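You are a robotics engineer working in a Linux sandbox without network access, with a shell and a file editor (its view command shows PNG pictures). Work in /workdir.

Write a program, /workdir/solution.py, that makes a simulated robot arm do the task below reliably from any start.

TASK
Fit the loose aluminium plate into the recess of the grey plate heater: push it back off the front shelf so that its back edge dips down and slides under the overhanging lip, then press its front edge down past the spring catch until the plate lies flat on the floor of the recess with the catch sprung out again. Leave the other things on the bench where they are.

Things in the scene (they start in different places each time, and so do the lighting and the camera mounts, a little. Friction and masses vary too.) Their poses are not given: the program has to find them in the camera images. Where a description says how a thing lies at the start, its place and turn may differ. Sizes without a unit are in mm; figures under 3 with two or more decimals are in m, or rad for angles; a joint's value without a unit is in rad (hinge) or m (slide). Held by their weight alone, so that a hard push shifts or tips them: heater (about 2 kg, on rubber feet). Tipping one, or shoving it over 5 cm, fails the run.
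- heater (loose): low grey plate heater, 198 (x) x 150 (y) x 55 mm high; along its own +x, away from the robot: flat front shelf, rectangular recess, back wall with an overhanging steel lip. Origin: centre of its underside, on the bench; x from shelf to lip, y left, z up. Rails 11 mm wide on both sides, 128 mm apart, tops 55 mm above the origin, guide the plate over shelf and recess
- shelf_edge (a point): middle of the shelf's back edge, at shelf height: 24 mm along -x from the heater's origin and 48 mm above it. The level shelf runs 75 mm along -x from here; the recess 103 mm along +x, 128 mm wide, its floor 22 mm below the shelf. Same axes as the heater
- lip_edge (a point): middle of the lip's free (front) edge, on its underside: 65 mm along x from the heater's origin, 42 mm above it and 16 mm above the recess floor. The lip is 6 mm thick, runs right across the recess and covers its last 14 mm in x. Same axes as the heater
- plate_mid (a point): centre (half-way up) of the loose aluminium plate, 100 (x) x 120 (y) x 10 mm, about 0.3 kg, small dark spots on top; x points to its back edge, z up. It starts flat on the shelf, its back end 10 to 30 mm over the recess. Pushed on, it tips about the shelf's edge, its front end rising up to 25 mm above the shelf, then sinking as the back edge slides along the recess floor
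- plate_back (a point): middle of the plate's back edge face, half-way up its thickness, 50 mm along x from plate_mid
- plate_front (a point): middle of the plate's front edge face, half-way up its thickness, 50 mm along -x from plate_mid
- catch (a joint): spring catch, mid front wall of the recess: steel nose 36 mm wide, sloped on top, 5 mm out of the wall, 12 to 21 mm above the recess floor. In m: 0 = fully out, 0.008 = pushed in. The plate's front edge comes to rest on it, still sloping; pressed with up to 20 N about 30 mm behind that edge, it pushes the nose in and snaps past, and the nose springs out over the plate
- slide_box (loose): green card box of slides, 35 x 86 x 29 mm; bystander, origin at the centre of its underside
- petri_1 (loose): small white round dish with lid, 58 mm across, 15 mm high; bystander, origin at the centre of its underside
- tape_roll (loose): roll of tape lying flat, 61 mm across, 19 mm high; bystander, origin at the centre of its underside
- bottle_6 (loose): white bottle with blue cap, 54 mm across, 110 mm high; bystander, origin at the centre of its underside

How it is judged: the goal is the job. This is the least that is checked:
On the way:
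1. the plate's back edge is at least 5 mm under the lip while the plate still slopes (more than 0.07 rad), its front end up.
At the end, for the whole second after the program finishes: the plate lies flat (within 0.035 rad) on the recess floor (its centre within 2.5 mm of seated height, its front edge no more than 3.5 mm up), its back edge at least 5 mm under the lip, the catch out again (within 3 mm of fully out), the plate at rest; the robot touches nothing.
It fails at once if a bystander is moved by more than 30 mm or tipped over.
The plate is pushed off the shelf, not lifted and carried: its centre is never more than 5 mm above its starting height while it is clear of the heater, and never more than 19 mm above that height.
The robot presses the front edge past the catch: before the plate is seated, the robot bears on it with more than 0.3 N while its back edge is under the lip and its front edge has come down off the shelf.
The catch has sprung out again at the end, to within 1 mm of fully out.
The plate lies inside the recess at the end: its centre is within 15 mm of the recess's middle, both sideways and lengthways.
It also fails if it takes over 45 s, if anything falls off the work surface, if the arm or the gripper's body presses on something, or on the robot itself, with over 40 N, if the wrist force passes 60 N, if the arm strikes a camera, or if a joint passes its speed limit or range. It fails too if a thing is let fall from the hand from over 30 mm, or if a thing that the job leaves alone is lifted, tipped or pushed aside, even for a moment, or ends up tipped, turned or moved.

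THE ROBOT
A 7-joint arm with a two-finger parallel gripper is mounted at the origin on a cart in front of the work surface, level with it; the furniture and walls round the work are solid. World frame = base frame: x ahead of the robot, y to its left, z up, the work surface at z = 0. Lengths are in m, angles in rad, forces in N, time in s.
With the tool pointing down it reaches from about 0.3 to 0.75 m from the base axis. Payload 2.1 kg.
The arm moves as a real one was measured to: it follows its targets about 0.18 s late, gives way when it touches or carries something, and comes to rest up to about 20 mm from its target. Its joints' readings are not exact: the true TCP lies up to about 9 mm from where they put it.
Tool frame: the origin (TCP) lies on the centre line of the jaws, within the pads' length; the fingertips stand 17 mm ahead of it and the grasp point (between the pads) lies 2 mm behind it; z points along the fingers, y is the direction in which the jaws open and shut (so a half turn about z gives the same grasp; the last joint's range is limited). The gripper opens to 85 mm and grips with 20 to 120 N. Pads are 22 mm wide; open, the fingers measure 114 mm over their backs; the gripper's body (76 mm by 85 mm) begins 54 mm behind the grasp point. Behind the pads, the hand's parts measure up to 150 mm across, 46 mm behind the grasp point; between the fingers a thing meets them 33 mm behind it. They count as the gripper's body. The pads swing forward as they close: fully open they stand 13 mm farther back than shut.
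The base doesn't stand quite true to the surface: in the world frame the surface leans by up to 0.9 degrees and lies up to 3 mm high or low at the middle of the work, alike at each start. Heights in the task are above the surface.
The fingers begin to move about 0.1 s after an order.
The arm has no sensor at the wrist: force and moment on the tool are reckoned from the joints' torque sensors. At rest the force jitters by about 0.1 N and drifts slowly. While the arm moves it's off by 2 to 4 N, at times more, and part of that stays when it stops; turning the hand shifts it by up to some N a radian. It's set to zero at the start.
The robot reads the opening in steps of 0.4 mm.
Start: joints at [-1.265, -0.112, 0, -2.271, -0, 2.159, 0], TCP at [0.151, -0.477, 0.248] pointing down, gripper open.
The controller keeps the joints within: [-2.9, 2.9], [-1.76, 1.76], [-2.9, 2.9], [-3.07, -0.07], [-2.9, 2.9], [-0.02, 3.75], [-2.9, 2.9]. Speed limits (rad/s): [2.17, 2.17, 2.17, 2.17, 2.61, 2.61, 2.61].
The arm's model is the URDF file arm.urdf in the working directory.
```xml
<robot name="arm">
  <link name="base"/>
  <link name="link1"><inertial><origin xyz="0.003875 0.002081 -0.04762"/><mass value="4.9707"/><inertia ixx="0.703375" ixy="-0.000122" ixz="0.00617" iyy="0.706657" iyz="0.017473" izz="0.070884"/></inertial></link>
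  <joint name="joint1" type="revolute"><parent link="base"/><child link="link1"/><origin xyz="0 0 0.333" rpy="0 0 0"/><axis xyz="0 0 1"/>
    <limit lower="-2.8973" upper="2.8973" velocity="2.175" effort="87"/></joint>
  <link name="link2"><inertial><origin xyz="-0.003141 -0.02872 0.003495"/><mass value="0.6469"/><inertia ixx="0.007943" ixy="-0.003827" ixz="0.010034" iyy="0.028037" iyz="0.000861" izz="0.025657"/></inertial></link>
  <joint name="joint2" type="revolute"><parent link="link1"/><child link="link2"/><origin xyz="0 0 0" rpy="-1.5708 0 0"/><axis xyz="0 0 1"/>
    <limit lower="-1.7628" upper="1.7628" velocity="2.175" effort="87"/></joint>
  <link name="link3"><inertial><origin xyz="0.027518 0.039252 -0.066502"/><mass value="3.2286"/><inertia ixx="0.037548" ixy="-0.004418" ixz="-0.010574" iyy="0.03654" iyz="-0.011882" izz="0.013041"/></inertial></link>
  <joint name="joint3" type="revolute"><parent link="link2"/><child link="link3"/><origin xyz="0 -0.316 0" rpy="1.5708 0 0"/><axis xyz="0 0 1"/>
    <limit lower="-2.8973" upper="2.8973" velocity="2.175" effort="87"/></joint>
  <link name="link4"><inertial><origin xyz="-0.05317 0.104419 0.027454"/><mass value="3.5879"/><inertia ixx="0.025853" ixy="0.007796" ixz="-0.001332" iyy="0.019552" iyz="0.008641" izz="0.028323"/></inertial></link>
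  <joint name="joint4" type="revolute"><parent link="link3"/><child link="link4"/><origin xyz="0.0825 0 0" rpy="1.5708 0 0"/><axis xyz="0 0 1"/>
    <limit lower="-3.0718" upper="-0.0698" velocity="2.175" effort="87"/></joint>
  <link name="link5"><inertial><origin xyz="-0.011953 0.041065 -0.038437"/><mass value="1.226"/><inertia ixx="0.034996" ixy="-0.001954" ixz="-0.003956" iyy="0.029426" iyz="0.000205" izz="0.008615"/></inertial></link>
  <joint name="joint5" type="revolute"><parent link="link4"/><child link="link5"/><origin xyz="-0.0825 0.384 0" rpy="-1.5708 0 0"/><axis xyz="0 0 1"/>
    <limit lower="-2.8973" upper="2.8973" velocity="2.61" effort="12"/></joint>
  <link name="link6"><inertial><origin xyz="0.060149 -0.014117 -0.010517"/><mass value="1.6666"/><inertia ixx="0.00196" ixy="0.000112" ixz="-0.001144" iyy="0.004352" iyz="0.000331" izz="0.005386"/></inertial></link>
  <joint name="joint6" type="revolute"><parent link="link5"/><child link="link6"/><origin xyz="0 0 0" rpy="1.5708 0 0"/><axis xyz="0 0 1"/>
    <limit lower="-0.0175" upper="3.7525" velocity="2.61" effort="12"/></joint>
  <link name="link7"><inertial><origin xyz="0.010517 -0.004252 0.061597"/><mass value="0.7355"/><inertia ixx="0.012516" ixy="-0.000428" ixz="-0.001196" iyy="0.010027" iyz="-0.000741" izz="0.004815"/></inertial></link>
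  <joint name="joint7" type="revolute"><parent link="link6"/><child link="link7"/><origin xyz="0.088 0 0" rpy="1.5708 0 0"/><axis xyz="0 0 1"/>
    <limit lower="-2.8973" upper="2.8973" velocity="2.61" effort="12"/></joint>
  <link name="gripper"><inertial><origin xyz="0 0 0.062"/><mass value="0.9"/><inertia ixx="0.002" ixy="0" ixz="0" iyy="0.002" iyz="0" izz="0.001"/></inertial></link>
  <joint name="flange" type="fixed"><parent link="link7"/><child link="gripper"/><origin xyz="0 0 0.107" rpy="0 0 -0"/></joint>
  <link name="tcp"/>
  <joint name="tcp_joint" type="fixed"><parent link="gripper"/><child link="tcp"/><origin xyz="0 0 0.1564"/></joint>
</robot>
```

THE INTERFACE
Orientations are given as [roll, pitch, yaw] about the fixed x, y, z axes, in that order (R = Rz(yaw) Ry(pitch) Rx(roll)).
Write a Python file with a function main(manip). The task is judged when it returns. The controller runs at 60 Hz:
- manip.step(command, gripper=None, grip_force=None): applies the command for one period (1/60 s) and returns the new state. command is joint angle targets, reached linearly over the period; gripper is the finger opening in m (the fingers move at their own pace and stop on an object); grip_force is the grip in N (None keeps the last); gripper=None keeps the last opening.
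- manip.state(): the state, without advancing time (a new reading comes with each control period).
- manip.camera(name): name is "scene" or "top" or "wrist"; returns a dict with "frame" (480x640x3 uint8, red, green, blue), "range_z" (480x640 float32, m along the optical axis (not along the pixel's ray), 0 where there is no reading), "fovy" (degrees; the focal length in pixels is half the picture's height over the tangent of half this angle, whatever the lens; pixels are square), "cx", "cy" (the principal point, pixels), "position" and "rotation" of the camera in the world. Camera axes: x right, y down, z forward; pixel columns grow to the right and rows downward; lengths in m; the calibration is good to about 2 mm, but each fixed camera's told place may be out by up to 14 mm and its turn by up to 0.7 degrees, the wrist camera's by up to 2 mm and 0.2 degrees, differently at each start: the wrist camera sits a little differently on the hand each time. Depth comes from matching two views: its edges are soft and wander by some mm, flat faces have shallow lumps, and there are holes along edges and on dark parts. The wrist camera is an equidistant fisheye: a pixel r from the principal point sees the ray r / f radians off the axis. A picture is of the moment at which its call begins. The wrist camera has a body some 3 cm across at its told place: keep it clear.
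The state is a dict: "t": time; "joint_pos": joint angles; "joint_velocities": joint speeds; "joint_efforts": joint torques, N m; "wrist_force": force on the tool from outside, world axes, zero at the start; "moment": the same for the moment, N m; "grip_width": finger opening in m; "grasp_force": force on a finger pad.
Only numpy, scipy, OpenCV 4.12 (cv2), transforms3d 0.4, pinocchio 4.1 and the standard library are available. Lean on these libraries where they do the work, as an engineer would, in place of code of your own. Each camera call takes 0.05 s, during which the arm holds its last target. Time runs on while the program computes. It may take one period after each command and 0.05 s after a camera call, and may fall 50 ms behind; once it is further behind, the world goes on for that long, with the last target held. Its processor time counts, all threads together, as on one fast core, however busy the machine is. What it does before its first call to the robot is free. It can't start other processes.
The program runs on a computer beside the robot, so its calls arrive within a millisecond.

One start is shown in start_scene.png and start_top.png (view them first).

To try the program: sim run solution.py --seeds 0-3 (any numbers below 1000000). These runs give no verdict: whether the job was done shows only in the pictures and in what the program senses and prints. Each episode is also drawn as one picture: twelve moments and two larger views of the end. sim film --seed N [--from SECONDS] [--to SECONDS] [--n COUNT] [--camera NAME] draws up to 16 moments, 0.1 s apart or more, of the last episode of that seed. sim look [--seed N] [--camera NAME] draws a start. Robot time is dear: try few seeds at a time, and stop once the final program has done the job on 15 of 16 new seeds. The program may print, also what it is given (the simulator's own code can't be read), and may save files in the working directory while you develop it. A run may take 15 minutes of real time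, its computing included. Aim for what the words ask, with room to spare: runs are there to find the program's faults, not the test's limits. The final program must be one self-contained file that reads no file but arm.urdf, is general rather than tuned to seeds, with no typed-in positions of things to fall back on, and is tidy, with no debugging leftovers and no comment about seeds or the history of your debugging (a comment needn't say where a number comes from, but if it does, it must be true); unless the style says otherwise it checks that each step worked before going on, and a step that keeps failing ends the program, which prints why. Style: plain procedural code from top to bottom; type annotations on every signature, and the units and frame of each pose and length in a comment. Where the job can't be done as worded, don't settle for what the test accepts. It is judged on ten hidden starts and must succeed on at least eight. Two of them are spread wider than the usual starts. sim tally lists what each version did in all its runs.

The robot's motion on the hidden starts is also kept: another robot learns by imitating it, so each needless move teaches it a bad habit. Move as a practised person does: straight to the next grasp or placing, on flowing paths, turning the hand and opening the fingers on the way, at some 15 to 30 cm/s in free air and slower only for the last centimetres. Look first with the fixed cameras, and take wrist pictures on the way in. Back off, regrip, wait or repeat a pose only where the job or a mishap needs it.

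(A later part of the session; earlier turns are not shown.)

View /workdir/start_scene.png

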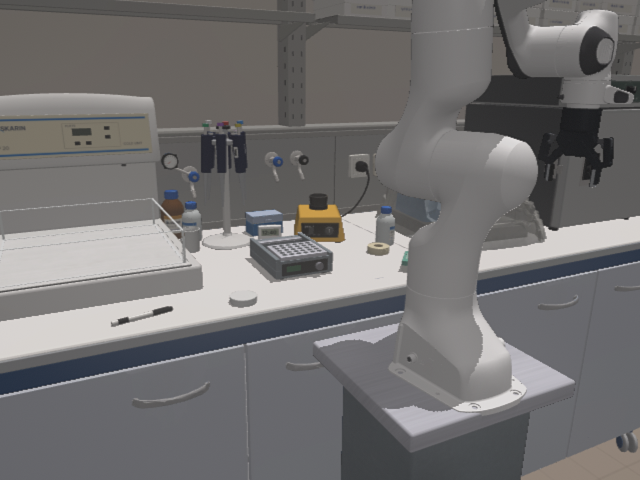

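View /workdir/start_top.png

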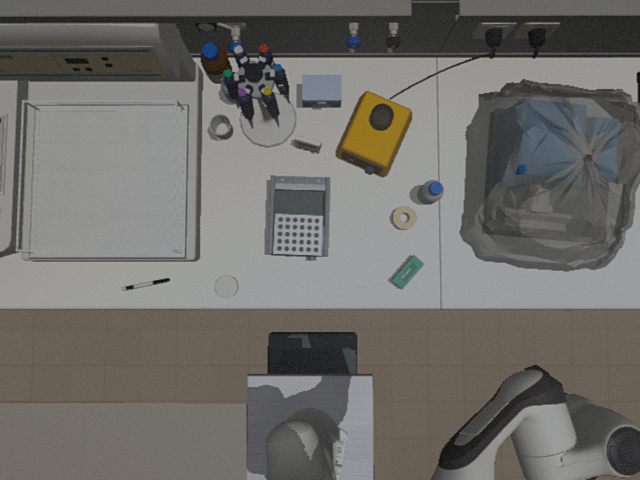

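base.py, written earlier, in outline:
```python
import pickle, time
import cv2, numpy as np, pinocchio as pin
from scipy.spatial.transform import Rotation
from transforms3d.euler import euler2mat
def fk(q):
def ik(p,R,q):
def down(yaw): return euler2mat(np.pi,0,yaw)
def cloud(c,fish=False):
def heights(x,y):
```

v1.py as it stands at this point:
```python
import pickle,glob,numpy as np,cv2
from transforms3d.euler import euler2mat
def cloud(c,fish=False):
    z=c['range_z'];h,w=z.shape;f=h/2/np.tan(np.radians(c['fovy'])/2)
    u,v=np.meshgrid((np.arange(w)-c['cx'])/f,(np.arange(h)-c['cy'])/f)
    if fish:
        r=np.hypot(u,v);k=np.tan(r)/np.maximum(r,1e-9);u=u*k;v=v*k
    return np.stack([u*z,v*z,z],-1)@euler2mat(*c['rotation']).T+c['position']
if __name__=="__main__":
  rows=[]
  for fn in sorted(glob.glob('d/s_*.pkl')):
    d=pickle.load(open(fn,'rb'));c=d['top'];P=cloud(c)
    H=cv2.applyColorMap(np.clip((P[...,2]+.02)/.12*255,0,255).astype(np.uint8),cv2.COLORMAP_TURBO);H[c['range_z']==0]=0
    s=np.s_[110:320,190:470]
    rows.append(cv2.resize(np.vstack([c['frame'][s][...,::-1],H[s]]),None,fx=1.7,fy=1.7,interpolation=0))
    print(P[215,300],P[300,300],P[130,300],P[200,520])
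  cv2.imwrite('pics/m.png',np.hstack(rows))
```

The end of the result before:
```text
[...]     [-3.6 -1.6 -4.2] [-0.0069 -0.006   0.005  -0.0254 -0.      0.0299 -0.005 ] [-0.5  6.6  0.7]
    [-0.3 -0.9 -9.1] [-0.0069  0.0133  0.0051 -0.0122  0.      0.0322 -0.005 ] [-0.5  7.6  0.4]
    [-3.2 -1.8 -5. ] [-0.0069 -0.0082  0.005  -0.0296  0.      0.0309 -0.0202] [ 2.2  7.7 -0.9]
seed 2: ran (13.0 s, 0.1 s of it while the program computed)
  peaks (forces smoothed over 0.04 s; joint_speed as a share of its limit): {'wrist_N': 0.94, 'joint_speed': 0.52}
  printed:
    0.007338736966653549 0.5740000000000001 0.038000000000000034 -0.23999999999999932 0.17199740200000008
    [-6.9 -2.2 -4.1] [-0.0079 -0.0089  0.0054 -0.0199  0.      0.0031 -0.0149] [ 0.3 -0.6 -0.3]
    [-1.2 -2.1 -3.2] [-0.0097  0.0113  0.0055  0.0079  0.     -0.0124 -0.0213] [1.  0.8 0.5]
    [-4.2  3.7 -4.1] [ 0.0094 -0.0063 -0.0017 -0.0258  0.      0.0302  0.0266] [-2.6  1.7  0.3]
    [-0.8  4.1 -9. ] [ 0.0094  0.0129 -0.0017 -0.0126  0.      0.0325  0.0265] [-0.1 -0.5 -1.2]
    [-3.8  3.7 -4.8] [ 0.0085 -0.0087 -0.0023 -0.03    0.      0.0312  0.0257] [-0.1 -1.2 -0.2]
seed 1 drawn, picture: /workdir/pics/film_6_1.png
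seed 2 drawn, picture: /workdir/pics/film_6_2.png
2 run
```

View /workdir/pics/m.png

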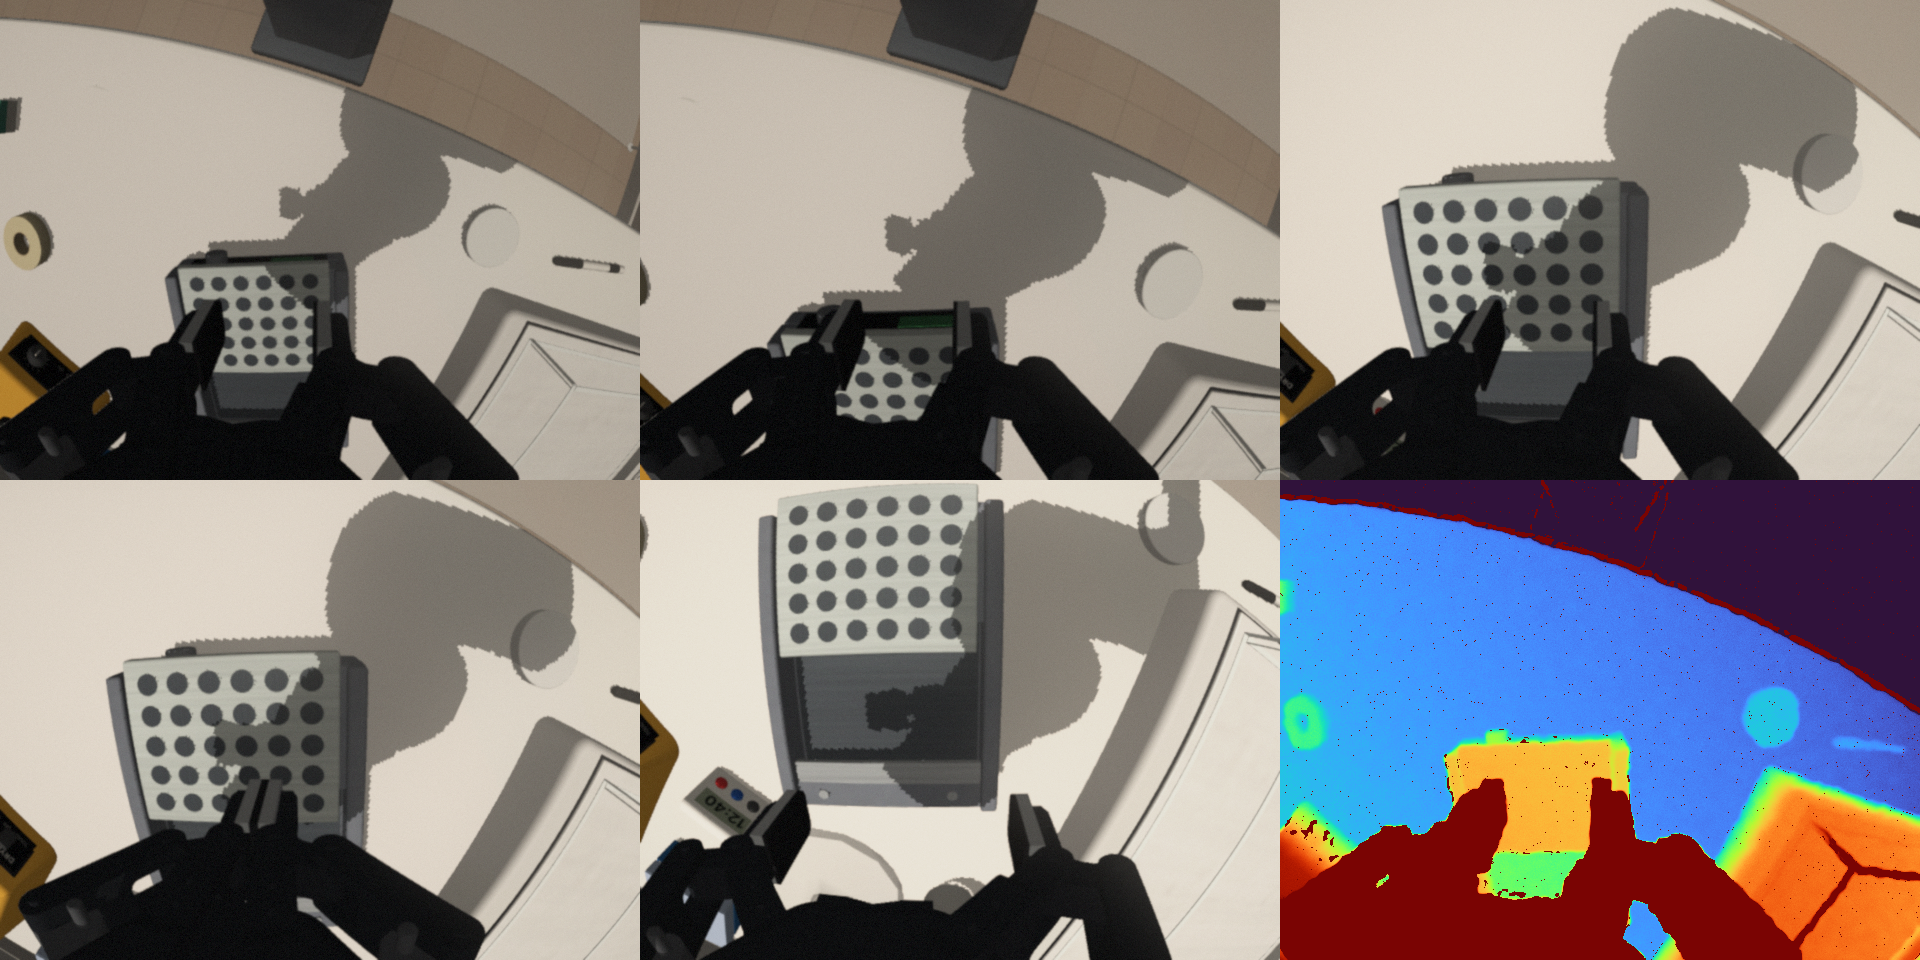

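```bash
cd /workdir; cat > plot.py <<'E'
import numpy as np,cv2
def plot(panels,fn='pics/m.png',W=1500,H=170):
    out=[]
    for name,t,Y in panels:
        Y=np.asarray(Y,float).reshape(len(t),-1);im=np.full((H,W,3),255,np.uint8);lo,hi=np.nanmin(Y),np.nanmax(Y);hi+=1e-9
        t=np.asarray(t);X=60+(t-t[0])/(t[-1]-t[0])*(W-70);fy=lambda y:H-15-(y-lo)/(hi-lo)*(H-25)
        for s in range(int(np.ceil(t[0])),int(t[-1])+1):
            x=int(np.interp(s,t,X));cv2.line(im,(x,0),(x,H),(225,225,225));cv2.putText(im,str(s),(x,H-2),0,.4,0)
        for y in np.linspace(lo,hi,5):
            cv2.line(im,(55,int(fy(y))),(W,int(fy(y))),(235,235,235));cv2.putText(im,f'{y:.3g}',(0,int(fy(y))+4),0,.4,0)
        if lo<0<hi:cv2.line(im,(55,int(fy(0))),(W,int(fy(0))),(150,150,150))
        for k,c in zip(range(Y.shape[1]),[(0,0,255),(0,160,0),(255,0,0),(0,0,0),(200,0,200),(0,180,200),(200,180,0)]):
            cv2.polylines(im,[np.c_[X,fy(Y[:,k])].astype(np.int32)],False,c,1,cv2.LINE_AA)
        cv2.putText(im,name,(70,14),0,.5,0);out.append(im)
    cv2.imwrite(fn,np.vstack(out))
E
cat > a1.py <<'E'
from base import *
from plot import plot
import glob
np.set_printoptions(precision=4,suppress=True,linewidth=160)
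for fn in sorted(glob.glob('d/e1_*')):
  d=pickle.load(open(fn,'rb'))
  for c,s in d['pics']:
    p,R=fk(s['joint_pos']);Rc=euler2mat(*c['rotation'])
    P=cloud(c,True);m=(c['range_z']>0)&(abs(P[...,2])<.02);B=P[m][::11];A=np.c_[B[:,:2]-d['h'][:2],np.ones(len(B))];k=np.ones(len(B),bool)
    for tol in(.008,.005,.003,.003):
        pl=np.linalg.lstsq(A[k],B[k,2],rcond=None)[0];k=abs(A@pl-B[:,2])<tol
    print(R.T@(c['position']-p),Rotation.from_matrix(R.T@Rc).as_euler('xyz'),pl,k.mean(),(A@pl-B[:,2])[k].std(),s['grip_width'])
L=d['log'];t=np.array([s['t'] for _,s in L]);qc=np.array([q for q,_ in L]);q=np.array([s['joint_pos'] for _,s in L]);v=np.array([s['joint_velocities'] for _,s in L])
pc=np.array([fk(x)[0] for x in qc]);p=np.array([fk(x)[0] for x in q])
plot([('e',t,np.clip(qc-q,-.06,.06)),('v',t,np.clip(v,-.3,.3)),('pe',t,np.clip(pc-p,-.03,.03)),('F',t,[s['wrist_force'] for _,s in L]),('M',t,[s['moment'] for _,s in L])],H=230)
# regress
Kq=np.array([40,30,50,25,35,25,10.]);Dq=np.array([4,6,5,5,3,2,1.]);Kx=np.array([750,750,750,15,15,15.]);Dx=np.array([37,37,37,2,2,2.])
for j in range(7):
    m=abs(v[:,j])>.02;a=np.gradient(v[:,j],t)
    if m.sum()>20:
        A=np.c_[v[:,j],np.sign(v[:,j]),a,np.ones(len(t))][m];x=np.linalg.lstsq(A,(qc-q)[m,j],rcond=None)[0];print(j,x,(A@x-(qc-q)[m,j]).std())
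E
python3 a1.py
```

View /workdir/pics/m.png

```text
[-0.0804 -0.0225 -0.1244] [-0.3164  0.0004 -1.5708] [ 0.0233 -0.017   0.0027] 0.9428413313305399 0.0008090767867671327 0.040001999999999996
[-0.0804 -0.0225 -0.1244] [-0.3164  0.0004 -1.5707] [ 0.0229 -0.0148  0.0027] 0.9491097619210042 0.0007437184920937096 0.040001999999999996
[-0.0804 -0.0225 -0.1244] [-0.3164  0.0004 -1.5708] [ 0.0234 -0.0156  0.0013] 0.9514749161590582 0.0007458310908151491 0.040001999999999996
[-0.0804 -0.0225 -0.1244] [-0.3165  0.0004 -1.5708] [ 0.0236 -0.0157  0.0013] 0.951344342841545 0.000747898768964442 0.0
[-0.0804 -0.0225 -0.1244] [-0.3164  0.0004 -1.5708] [ 0.0244 -0.0177 -0.0003] 0.8858024691358025 0.0007968096549459072 0.08496
[-0.0804 -0.0225 -0.1244] [-0.3165  0.0004 -1.5708] [ 0.022  -0.0156  0.0024] 0.9356910694938864 0.0008012968404344438 0.040001999999999996
[-0.0804 -0.0225 -0.1244] [-0.3165  0.0005 -1.5708] [ 0.0219 -0.013   0.0025] 0.9444227005870841 0.0007382997392758201 0.040001999999999996
[-0.0804 -0.0225 -0.1244] [-0.3164  0.0004 -1.5708] [ 0.0219 -0.0154  0.001 ] 0.9619469603179774 0.0007352412812802563 0.040001999999999996
[-0.0804 -0.0225 -0.1244] [-0.3164  0.0004 -1.5708] [ 0.022  -0.0157  0.001 ] 0.9622083681470531 0.000735980244952343 0.0
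[-0.0804 -0.0225 -0.1244] [-0.3165  0.0004 -1.5708] [ 0.0222 -0.0192 -0.001 ] 0.9185173089483998 0.0007719380800615053 0.08496
0 [ 0.1644  0.0089  0.0133 -0.0005] 0.0009852821234037391
1 [ 0.2144  0.0222  0.0264 -0.0141] 0.009033860065426565
3 [0.2355 0.0152 0.0214 0.0051] 0.008306112818811986
5 [ 0.1608  0.0238  0.0161 -0.0106] 0.007118777630117825
6 [ 0.1416  0.0223  0.0135 -0.0051] 0.0017310938645490037
```

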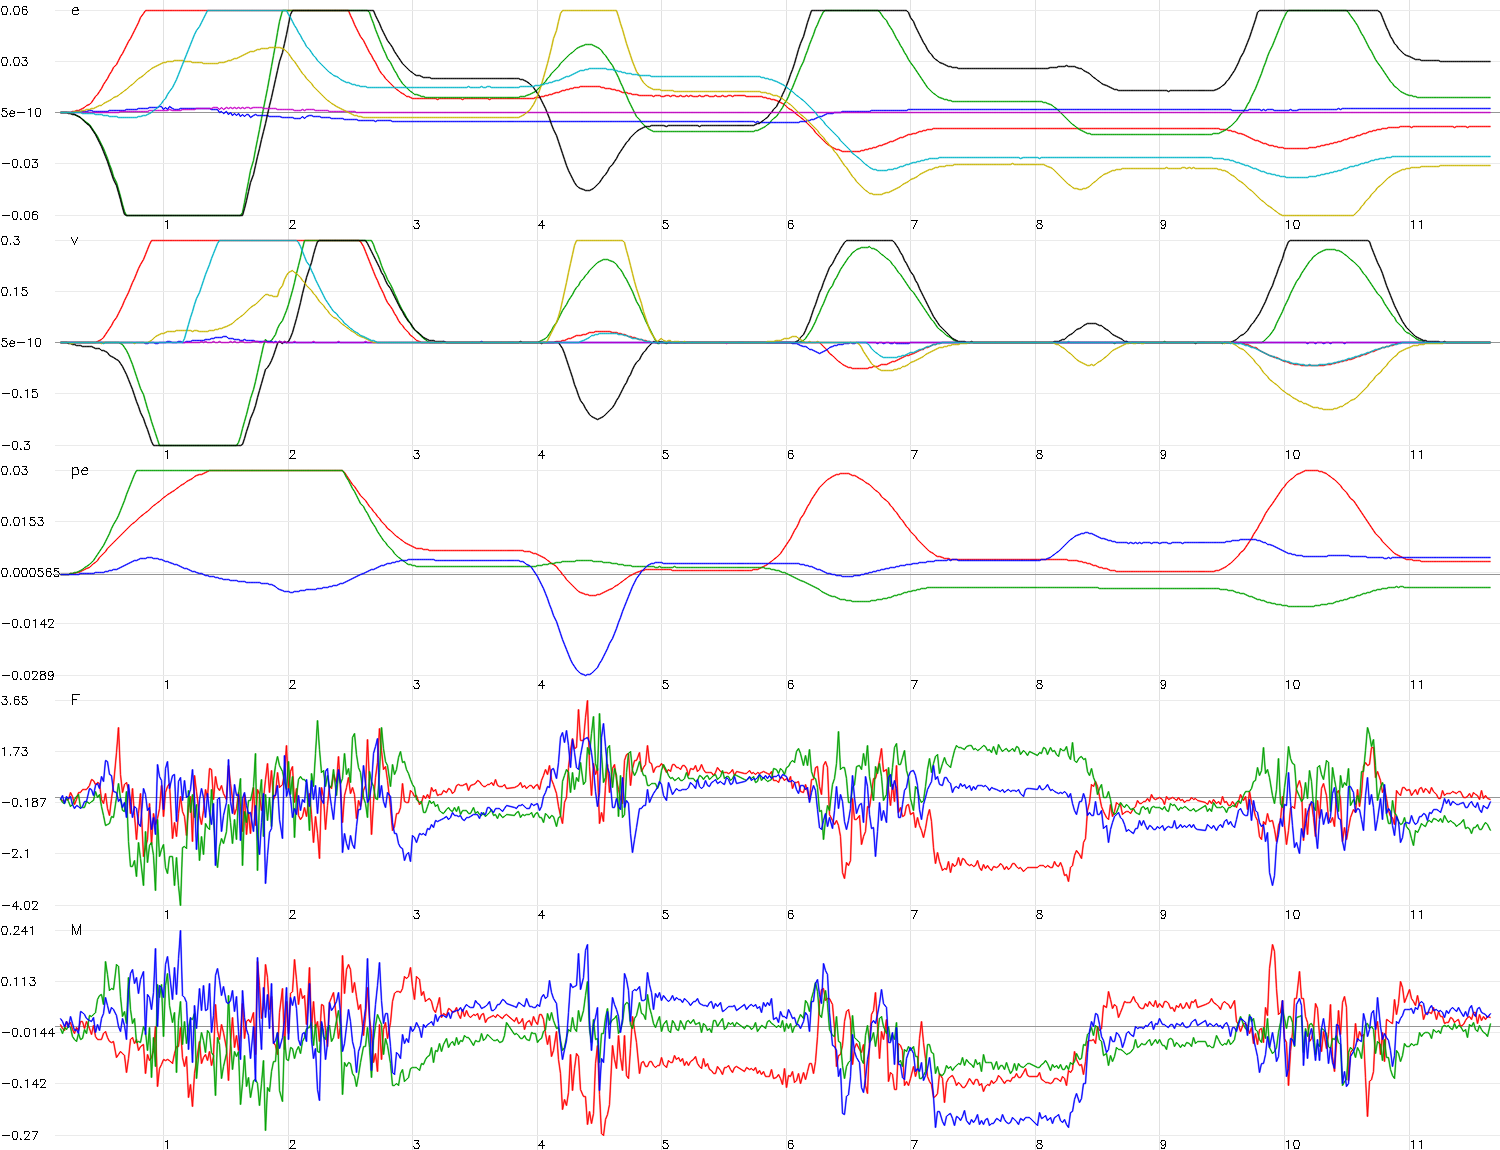

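```bash
cd /workdir; cat > a2.py <<'E'
from base import *
from plot import plot
import glob
from scipy.signal import savgol_filter as sg
np.set_printoptions(precision=4,suppress=True,linewidth=160)
Kq=np.array([40,30,50,25,35,25,10.]);Dq=np.array([4,6,5,5,3,2,1.]);Kx=np.array([750,750,750,15,15,15.]);Dx=np.array([37,37,37,2,2,2.])
d=pickle.load(open(sorted(glob.glob('d/e1_*'))[1],'rb'))
L=d['log'];t=np.array([s['t'] for _,s in L]);qc=np.array([q for q,_ in L]);q=np.array([s['joint_pos'] for _,s in L]);v=np.array([s['joint_velocities'] for _,s in L])
a=sg(v,9,2,deriv=1,delta=DT,axis=0)
T=[];T2=[]
for i in range(len(t)):
    J=pin.computeFrameJacobian(MODEL,DATA,q[i],MODEL.getFrameId('gripper'),pin.LOCAL_WORLD_ALIGNED)
    K=np.diag(Kq)+J.T@np.diag(Kx)@J;D=np.diag(Dq)+J.T@np.diag(Dx)@J
    M=pin.crba(MODEL,DATA,q[i]);T.append(K@(qc[i]-q[i])-D@v[i]-M@a[i])
plot([(f'j{j} e, .18v',t,np.c_[(qc-q)[:,j]-.18*v[:,j]-.02*a[:,j],np.clip(v[:,j],-.1,.1)*.1]) for j in (0,1,3,5,6)]+[('hyb',t,T)],H=190)
E
python3 a2.py
cat > a3.py <<'E'
from base import *
import glob
np.set_printoptions(precision=4,suppress=True,linewidth=160)
out=[]
for fn in sorted(glob.glob('d/e1_*')):
  d=pickle.load(open(fn,'rb'));x,y,yaw=d['h'];row=[]
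  for c,s in d['pics']:
    P=cloud(c,True);m=(c['range_z']>0)&(abs(P[...,2])<.02);B=P[m][::11];A=np.c_[B[:,:2]-d['h'][:2],np.ones(len(B))];k=np.ones(len(B),bool)
    for tol in(.008,.005,.003,.003):
        pl=np.linalg.lstsq(A[k],B[k,2],rcond=None)[0];k=abs(A@pl-B[:,2])<tol
    Q=(P-[x,y,0])@euler2mat(0,0,yaw);h=P[...,2]-(P[...,:2]-[x,y])@pl[:2]-pl[2]
    m=(abs(Q[...,0]+.055)<.035)&(abs(Q[...,1])<.04)&(abs(h-.058)<.01);print('plate h',np.median(h[m]))
    g=np.arange(-.14,.14,.00075);X,Y=np.meshgrid(-g,-g,indexing='ij');W=np.stack([X,Y,0*X],-1)@euler2mat(0,0,yaw).T;W[...,2]=W[...,:2]@pl[:2]+pl[2]+.058;W+=[x,y,0]
    C=(W-c['position'])@euler2mat(*c['rotation']);f=240/np.tan(np.radians(c['fovy'])/2);r=np.hypot(C[...,0],C[...,1]);k=f*np.arctan2(r,C[...,2])/r
    row.append(cv2.remap(c['frame'][...,::-1],(C[...,0]*k+c['cx']).astype('f'),(C[...,1]*k+c['cy']).astype('f'),1))
    G=cv2.cvtColor(row[-1],cv2.COLOR_BGR2GRAY)
  out.append(np.hstack(row))
  p=cv2.SimpleBlobDetector_Params();p.minArea=100;p.minThreshold=20;p.thresholdStep=5
  ok,cs=cv2.findCirclesGrid(G,(6,5),blobDetector=cv2.SimpleBlobDetector_create(p))
  if ok: cs=cs.reshape(5,6,2)*.75;print(np.linalg.norm(cs[-1]-cs[0],axis=1)/4,np.linalg.norm(cs[:,-1]-cs[:,0],axis=1)/5)
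cv2.imwrite('pics/m2.png',np.vstack(out))
E
python3 a3.py
```

View /workdir/pics/m.png

View /workdir/pics/m2.png

```text
plate h 0.05836409954102351
plate h 0.05842772689149293
plate h 0.058344028582335894
plate h 0.05834465036138091
plate h 0.058329290207038344
[17.9916 18.0379 18.0393 18.0313 18.037  18.0382] [18.1716 18.1655 18.1482 18.0212 18.0264]
plate h 0.05862838815335066
plate h 0.058591224433832266
plate h 0.05862297095913506
plate h 0.0586062378449027
plate h 0.058609351182484754
[18.0921 18.0837 18.0685 18.0892 18.0878 18.0939] [18.0904 18.0922 18.0817 18.097  18.0908]
```

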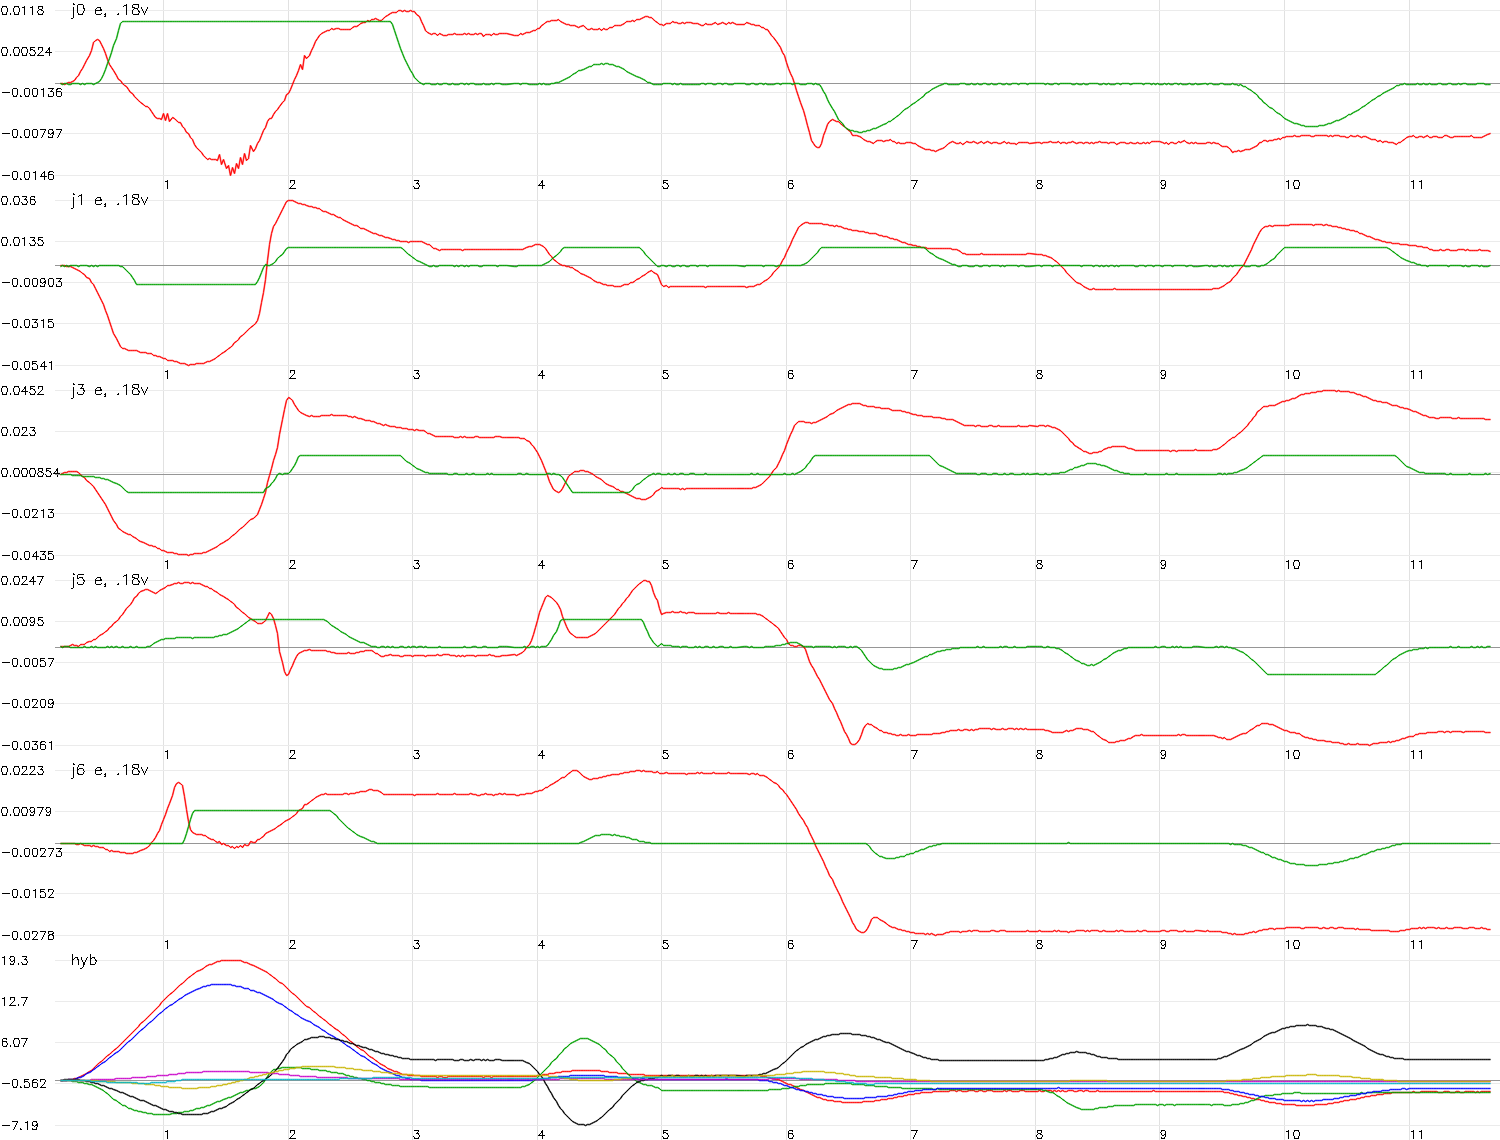

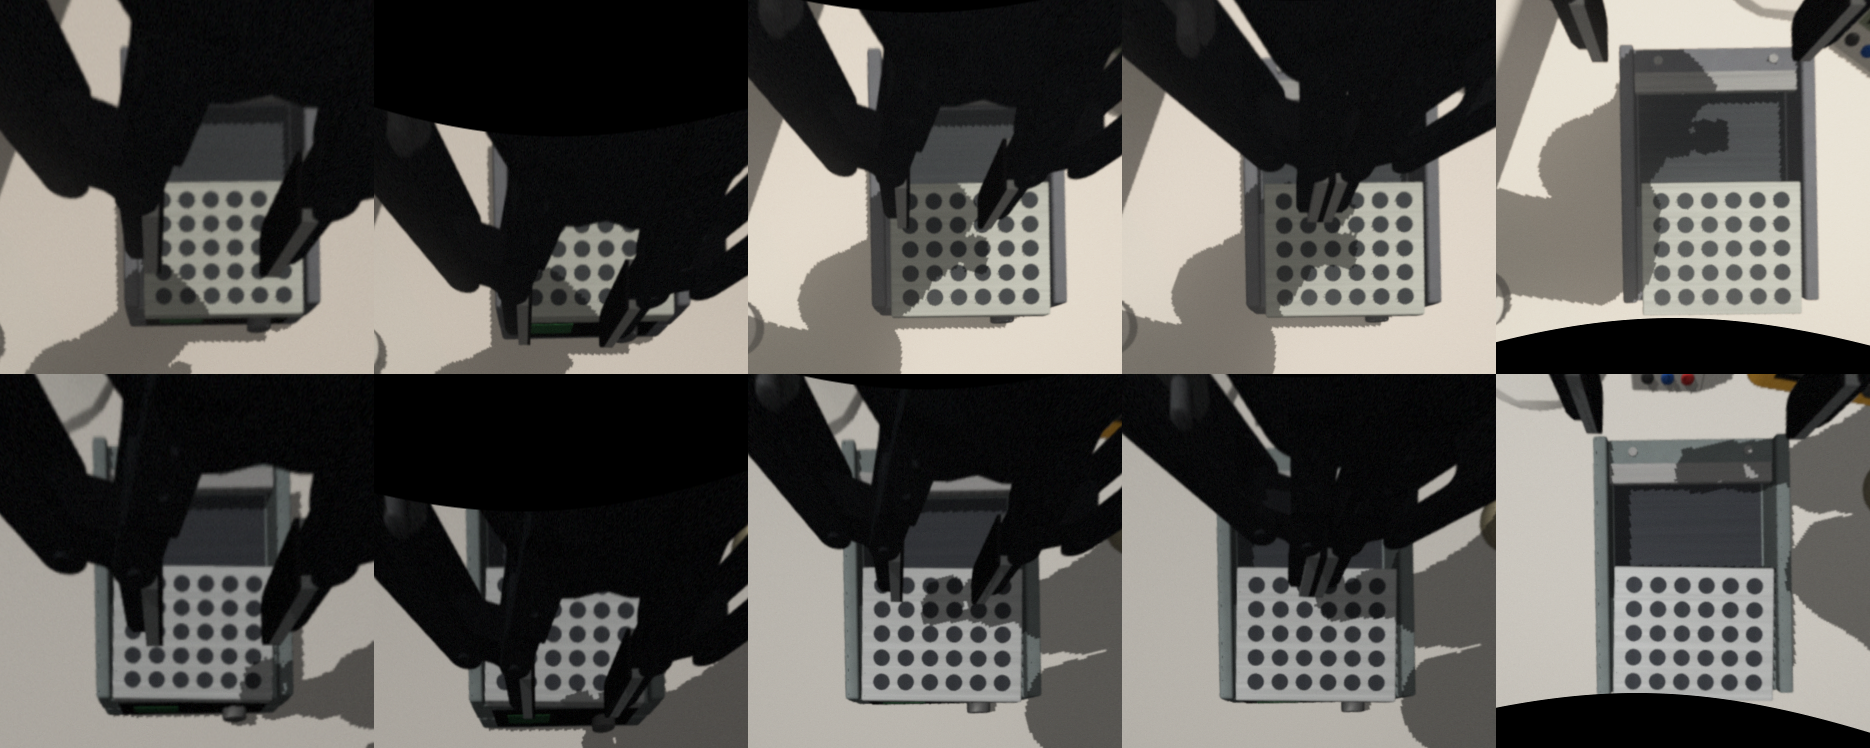

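```bash
cd /workdir; cat > solution.py <<'E'
"""Push the aluminium plate off the heater's shelf, under the lip, and press it past the catch.

Units: m, rad, s, N.  Frames:
  world   the robot's base frame, as the joint readings tell it
  heater  origin under its centre on the bench, x from shelf to lip, y left, z up
  plate   origin in the middle of its top face, x to its back edge, z up
A pose is [x, y, z, roll, pitch, yaw] in the world; a frame is a pin.SE3 from its own axes to the world.
"""
from dataclasses import dataclass, field
from typing import Any

import cv2
import numpy as np
import pinocchio as pin
from scipy.interpolate import BPoly
from transforms3d.euler import euler2mat, mat2euler

# Heater (m, heater frame).
HEATER_HALF = (0.099, 0.075)
RECESS_HALF_WIDTH = 0.064
SHELF_EDGE_X, LIP_EDGE_X = -0.024, 0.065
FLOOR_Z, SHELF_Z, RAIL_Z = 0.026, 0.048, 0.055

# Plate (m, plate frame), with its 5 x 6 dark spots.
PLATE_HALF = (0.050, 0.060)
PLATE_THICKNESS = 0.010
SPOTS = 0.018 * np.array([(i - 2.0, j - 2.5) for i in range(5) for j in range(6)])
LOOSE_TOP_Z = SHELF_Z + PLATE_THICKNESS  # m, heater frame: the plate's top on the shelf
SEATED_TOP_Z = FLOOR_Z + PLATE_THICKNESS  # m, heater frame: the plate's top in the recess

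# Hand (m, tool frame). The fingers stay apart: two contacts keep the plate square.
OPENING = 0.040
TIP_AHEAD = 0.015  # fingertips ahead of the TCP at that opening
PAD_HALF_WIDTH = 0.011

# The job (m, heater frame; x is that of the pads' leading side, z that of the fingertips).
PUSH_Z = SHELF_Z + 0.0035
PUSH_END_X = SHELF_EDGE_X + 0.004
PRESS_X = SHELF_EDGE_X + 0.040
PUSH_FORCE_LIMIT = 8.0  # N, well short of sliding the heater
SEATED_FORCE = 12.0  # N, on the plate once it is down
PRESS_FORCE_LIMIT = 30.0  # N
TRIES = 3

# Arm servo: feed-forward for the arm's lag and joint friction, and feedback on the joint readings.
PERIOD = 1 / 60  # s
LAG, INERTIA = 0.18, 0.015  # s, s^2
FRICTION = np.array([0.008, 0.012, 0.005, 0.016, 0.008, 0.018, 0.020])  # rad
GAIN_P, GAIN_I, GAIN_D = 2.0, 6.0, 0.08  # 1, 1/s, s
CAMERA_PAUSE = 0.05  # s

PIXEL = 0.001  # m, in pictures redrawn square-on to a plane
CELL = 0.004  # m, in the bench's height map

MODEL = pin.buildModelFromUrdf("arm.urdf")
DATA = MODEL.createData()
TCP = MODEL.getFrameId("tcp")


class StepFailed(Exception):
    """A step of the job did not work; the message says why."""


@dataclass
class Arm:
    """The robot and the motion it is being led through."""
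    manip: Any
    state: dict  # latest reading
    pose: np.ndarray  # wanted TCP pose, world
    joints: np.ndarray  # rad, the same in joint angles
    command: np.ndarray  # rad, latest joint targets
    rate: np.ndarray = field(default_factory=lambda: np.zeros(6))  # m/s and rad/s, of the wanted pose
    joint_rate: np.ndarray = field(default_factory=lambda: np.zeros(7))  # rad/s, wanted
    integral: np.ndarray = field(default_factory=lambda: np.zeros(7))  # rad
    force: np.ndarray = field(default_factory=lambda: np.zeros(3))  # N, world, smoothed
    force_trend: np.ndarray = field(default_factory=lambda: np.zeros(3))  # N, world, slow mean


# ---------------------------------------------------------------- seeing

def focal_length(picture: dict) -> float:
    """In pixels."""
    return picture["range_z"].shape[0] / 2 / np.tan(np.radians(picture["fovy"]) / 2)


def take_picture(manip: Any, name: str) -> dict:
    return {**manip.camera(name), "fisheye": name == "wrist"}


def point_cloud(picture: dict, stride: int) -> np.ndarray:
    """N x 3 points (m, world) from every stride-th row and column of the depth picture."""
    rows, columns = np.nonzero(picture["range_z"][::stride, ::stride])
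    depth = picture["range_z"][rows * stride, columns * stride]
    rays = np.c_[columns * stride - picture["cx"], rows * stride - picture["cy"]] / focal_length(picture)
    if picture["fisheye"]:
        angle = np.maximum(np.linalg.norm(rays, axis=1, keepdims=True), 1e-9)
        rays *= np.tan(angle) / angle
    return np.c_[rays * depth[:, None], depth] @ euler2mat(*picture["rotation"]).T + picture["position"]


def fit_plane(points: np.ndarray, tolerances: tuple[float, ...]) -> np.ndarray:
    """(a, b, c) of z = a x + b y + c through points (m, any frame), shedding those beyond each tolerance (m)."""
    design = np.c_[points[:, :2], np.ones(len(points))]
    plane = np.linalg.lstsq(design, points[:, 2], rcond=None)[0]
    for tolerance in tolerances:
        near = np.abs(design @ plane - points[:, 2]) < tolerance
        plane = np.linalg.lstsq(design[near], points[near, 2], rcond=None)[0]
    return plane


def fit_bench(points: np.ndarray) -> np.ndarray:
    """The bench's plane (m, world) in a point cloud (m, world)."""
    low = points[(np.abs(points[:, 2]) < 0.03) & (points[:, 0] > 0.28)]
    if len(low) < 500:
        raise StepFailed("the bench is not in view")
    return fit_plane(low[::len(low) // 500], (0.012, 0.008, 0.005, 0.003))


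def frame_over(bench: np.ndarray, xy: np.ndarray, yaw: float, height: float) -> pin.SE3:
    """The frame parallel to the bench's plane at xy (m, world), turned by yaw and height (m) above it."""
    up = np.array([-bench[0], -bench[1], 1.0])
    ahead = np.array([np.cos(yaw), np.sin(yaw), bench[:2] @ [np.cos(yaw), np.sin(yaw)]])
    up, ahead = up / np.linalg.norm(up), ahead / np.linalg.norm(ahead)
    return pin.SE3(np.c_[ahead, np.cross(up, ahead), up], np.r_[xy, bench[:2] @ xy + bench[2] + height])


def yaw_of(frame: pin.SE3) -> float:
    return mat2euler(frame.rotation)[2]


def square_on(picture: dict, frame: pin.SE3, half: int) -> tuple[np.ndarray, np.ndarray]:
    """Redraw a frame's xy plane, half PIXELs each way, rows along x: its brightness and where it is in view."""
    steps = np.arange(-half, half + 1, dtype=np.float32) * PIXEL
    to_camera = pin.SE3(euler2mat(*picture["rotation"]), np.asarray(picture["position"])).actInv(frame)
    x, y, z = (np.float32(row[0]) * steps[:, None] + np.float32(row[1]) * steps + np.float32(row[3])
               for row in to_camera.homogeneous[:3])  # m, camera frame
    radius = np.maximum(np.hypot(x, y), 1e-9)
    scale = focal_length(picture) * (np.arctan2(radius, z) / radius if picture["fisheye"] else 1 / z)
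    u, v = np.float32(x * scale + picture["cx"]), np.float32(y * scale + picture["cy"])
    grey = cv2.remap(cv2.cvtColor(picture["frame"], cv2.COLOR_RGB2GRAY), u, v, cv2.INTER_LINEAR)
    unhidden = cv2.remap(picture["range_z"], u, v, cv2.INTER_NEAREST) > 0.85 * z
    return np.float32(grey), cv2.medianBlur(np.uint8(unhidden), 7)


def heater_heights(x: np.ndarray, y: np.ndarray) -> np.ndarray:
    """Height (m) of the heater, with the plate on its shelf, over points x, y (m, heater frame)."""
    body = (np.abs(x) < HEATER_HALF[0]) & (np.abs(y) < HEATER_HALF[1])
    channel = body & (np.abs(y) < RECESS_HALF_WIDTH)
    plate = (np.abs(x - SHELF_EDGE_X + 0.030) < PLATE_HALF[0]) & (np.abs(y) < PLATE_HALF[1])
    recess = channel & (x > SHELF_EDGE_X) & (x < LIP_EDGE_X)
    return np.select([plate, recess, channel, body], [LOOSE_TOP_Z, FLOOR_Z, SHELF_Z, RAIL_Z])


def match_heater(points: np.ndarray, bench: np.ndarray) -> tuple[np.ndarray, float]:
    """Rough xy (m, world) and yaw of the heater: where its shape best fits the heights of points (m, world)."""
    corner, shape = np.array([0.26, -0.44]), (160, 220)  # m, world, and CELLs: the bench within reach
    cells = np.floor((points[:, :2] - corner) / CELL).astype(int)
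    inside = np.all((cells >= 0) & (cells < shape), axis=1)
    height = np.clip(points[:, 2] - points[:, :2] @ bench[:2] - bench[2], 0, 0.1)
    index = np.ravel_multi_index(cells[inside].T, shape)
    total, count = (cv2.GaussianBlur(np.float32(np.bincount(index, weights, np.prod(shape)).reshape(shape)), (5, 5), 0.7)
                    for weights in (height[inside], None))
    height_map = total / np.maximum(count, 1e-3)

    half = 34  # CELLs
    grid = np.mgrid[-half:half + 1, -half:half + 1] * CELL
    fits = []
    for yaw in np.arange(-1.2, 1.21, 0.06):
        x, y = np.tensordot(euler2mat(0, 0, -yaw)[:2, :2], grid, 1)
        mask = np.float32((np.abs(x) < HEATER_HALF[0] + 0.012) & (np.abs(y) < HEATER_HALF[1] + 0.012))
        template = cv2.GaussianBlur(np.float32(heater_heights(x, y)), (5, 5), 1)
        misfit, _, (column, row), _ = cv2.minMaxLoc(cv2.matchTemplate(height_map, template, cv2.TM_SQDIFF, mask=mask))
        fits.append((misfit / mask.sum(), row, column, yaw))
    misfit, row, column, yaw = min(fits)
    if misfit > 0.016 ** 2:
        raise StepFailed("nothing on the bench has the heater's shape")
    return corner + (np.array([row, column]) + half + 0.5) * CELL, yaw


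def find_plate(picture: dict, bench: np.ndarray, xy: np.ndarray, yaw: float, reach: float) -> pin.SE3:
    """The frame of the plate on the shelf, from its spots, sought within reach (m) of xy (m, world) and near yaw."""
    guess = frame_over(bench, xy, yaw, LOOSE_TOP_Z)
    span = round(reach / PIXEL)
    half = span + 70
    grey, in_view = square_on(picture, guess, half)

    # A spot is darker than the plate on every side of it, in light or in shadow.
    shade = cv2.GaussianBlur(np.log(grey + 5), (0, 0), 1.0)
    ring = np.zeros((19, 19), np.uint8)
    cv2.circle(ring, (9, 9), 9, 1)
    contrast = cv2.erode(shade, ring) - cv2.blur(shade, (5, 5))
    clear = cv2.erode(in_view, cv2.getStructuringElement(cv2.MORPH_ELLIPSE, (15, 15)))
    _, _, _, centres = cv2.connectedComponentsWithStats(np.uint8(contrast > 0.12) * clear)
    seen = (centres[1:, ::-1] - half) * PIXEL  # m, guessed plate frame

    # Lay the grid where it meets most spots and fewest bare places.
    evidence = cv2.GaussianBlur(np.float32(np.where(contrast > 0.12, 1, -0.5) * clear), (0, 0), 1.0)
    fits = []
    for turn in np.linspace(-0.12, 0.12, 9):
        grid = SPOTS @ euler2mat(0, 0, turn)[:2, :2].T
        score = sum(evidence[i - span:i + span + 1, j - span:j + span + 1] for i, j in np.rint(grid / PIXEL).astype(int) + half)
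        _, best, _, (column, row) = cv2.minMaxLoc(score)
        fits.append((best, grid + (np.array([row, column]) - span) * PIXEL))
    grid = fits[np.argmax([best for best, _ in fits])][1]

    distance = np.linalg.norm(grid[:, None] - seen, axis=2)
    met = distance.min(axis=1, initial=1.0) < 0.003
    if met.sum() < 5:
        raise StepFailed("the plate's spots are not in view")
    model, seen = SPOTS[met], seen[distance[met].argmin(axis=1)]
    moments = (model - model.mean(axis=0)).T @ (seen - seen.mean(axis=0))
    turn = np.arctan2(moments[0, 1] - moments[1, 0], np.trace(moments))
    centre = np.mean(seen - model @ euler2mat(0, 0, turn)[:2, :2].T, axis=0)
    print("DBG spots", met.sum(), np.round(centre * 1e3, 1), round(turn, 4), "scale", round(np.trace(moments) / np.cos(turn) / ((model - model.mean(axis=0)) ** 2).sum(), 4), "res", np.round(1e3 * np.std(seen - model @ euler2mat(0, 0, turn)[:2, :2].T - centre), 2))
    return guess * pin.SE3(euler2mat(0, 0, turn), np.r_[centre, 0.0])


def find_lip(picture: dict, plate: pin.SE3) -> tuple[float, float]:
    """The lip's bright edge beyond the dark recess: its x (m, plate frame) and the heater's yaw in that frame."""
    half, nearest, farthest = 150, 95, 145  # PIXELs from the plate's middle
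    grey, _ = square_on(picture, plate * pin.SE3(np.eye(3), np.array([0, 0, -PLATE_THICKNESS])), half)
    rise = np.gradient(cv2.GaussianBlur(grey, (0, 0), sigmaX=4, sigmaY=1.5), axis=0)
    across = np.arange(-48, 49, 4)
    along = nearest + rise[half + nearest:half + farthest, half + across].argmax(axis=0)
    on_edge = np.abs(along - np.median(along)) < 6
    if on_edge.mean() < 0.6:
        raise StepFailed("the heater's lip is not in view")
    slope, offset = np.polyfit(across[on_edge], along[on_edge], 1)
    print("DBG lip", on_edge.mean(), offset, slope)
    return offset * PIXEL, -np.arctan(slope)
E
cat > a4.py <<'E'
from solution import *
import pickle,glob,time
for fn in sorted(glob.glob('d/s_*'))+sorted(glob.glob('d/e1_*')):
    d=pickle.load(open(fn,'rb'));top={**d['top'],'fisheye':False};t=time.process_time()
    P=point_cloud(top,1);b=fit_bench(P);xy,yaw=match_heater(P,b);pl=find_plate(top,b,xy-.054*np.array([np.cos(yaw),np.sin(yaw)]),yaw,.03);find_lip(top,pl)
    print(fn,b,pl.translation,yaw_of(pl),time.process_time()-t)
    for c,s in d.get('pics',[]):
        c={**c,'fisheye':True};t=time.process_time();b=fit_bench(point_cloud(c,4));p=find_plate(c,b,pl.translation[:2],yaw_of(pl),.05);print('   ',p.translation.round(4),round(yaw_of(p),4),time.process_time()-t)
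E
python3 a4.py
```

```text
DBG spots 30 [-4.2 -2.7] -0.0006 scale 0.9952 res 0.22
DBG lip 1.0 121.84000000000006 -0.005769230769230792
d/s_1799221150.93.pkl [-0.00233676  0.0006164   0.00194045] [0.5085356  0.09896605 0.05881312] 0.3593685814768042 0.6213079029999999
DBG spots 30 [-1.7 -0.3] -0.0241 scale 1.0003 res 0.13
DBG lip 1.0 117.04000000000005 -0.023076923076923366
d/s_1799221150.98.pkl [ 0.00640302 -0.00588515  0.00472074] [0.51982811 0.05090168 0.06574964] -0.26408553650647726 0.5189665160000001
DBG spots 30 [-6.9 -2.3] -0.0276 scale 1.0028 res 0.22
DBG lip 1.0 127.52000000000002 -0.018846153846153988
d/s_1799221151.05.pkl [-0.0029554  -0.01773382 -0.00032576] [0.52582477 0.08839883 0.05455257] 0.09236743306053344 0.509800378
DBG spots 30 [ 4.6 -0.3] 0.0161 scale 0.9976 res 0.16
DBG lip 1.0 112.20000000000005 0.016538461538461374
d/s_1799221151.71.pkl [-0.00301814 -0.00872601  0.01123909] [0.48668305 0.02028227 0.06759323] -0.2839260723152857 0.5070426349999999
DBG spots 30 [-4.1 -2.7] -0.001 scale 0.9953 res 0.21
DBG lip 1.0 121.84000000000006 -0.005769230769230792
d/e1_0.562_0.122.pkl [-0.00104541 -0.00017181  0.00110078] [0.50854688 0.09898637 0.05855213] 0.3589681875210549 0.5019723969999998
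DBG spots 19 [ 13.  -24.3] 0.0142 scale 1.0 res 0.2
    [0.5292 0.0808 0.0605] 0.3731 0.0077275680000004066
DBG spots 7 [11.2 -3.3] 0.026 scale 1.0068 res 0.68
    [0.5202 0.0998 0.0601] 0.385 0.007549615000000287
DBG spots 23 [ 12.  -23.6] 0.0134 scale 0.9996 res 0.29
    [0.5281 0.0811 0.0592] 0.3724 0.0076940969999999
DBG spots 25 [ 12.1 -23.7] 0.0137 scale 1.0031 res 0.36
    [0.5282 0.081  0.0591] 0.3726 0.007602555000000066
DBG spots 30 [ 12.1 -26.1] 0.0156 scale 1.0081 res 0.54
    [0.529  0.0788 0.0576] 0.3746 0.0074320349999998925
DBG spots 30 [-1.7 -0.4] -0.0238 scale 0.9999 res 0.13
DBG lip 1.0 117.00000000000004 -0.024230769230769524
d/e1_0.574_0.038.pkl [ 0.00655869 -0.0054393   0.00501524] [0.51978889 0.05087381 0.06614765] -0.2638335492845542 0.4963340719999998
DBG spots 21 [ 2.7 -4. ] 0.0171 scale 1.0034 res 0.45
    [0.5213 0.0463 0.0591] -0.2467 0.008062765000000027
DBG spots 10 [  1.  -20.5] 0.0174 scale 0.9899 res 0.54
    [0.5154 0.0308 0.0593] -0.2465 0.008062525000000598
DBG spots 24 [ 0.9 -5. ] 0.0129 scale 1.0023 res 0.38
    [0.5194 0.0458 0.0577] -0.2509 0.0080726870000003
DBG spots 27 [ 1.2 -5. ] 0.0144 scale 1.0051 res 0.23
    [0.5196 0.0457 0.0576] -0.2494 0.00824762800000034
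DBG spots 30 [ 1.6 -7.6] 0.0086 scale 1.0016 res 0.37
    [0.5193 0.0431 0.0556] -0.2553 0.007784667000000134
```

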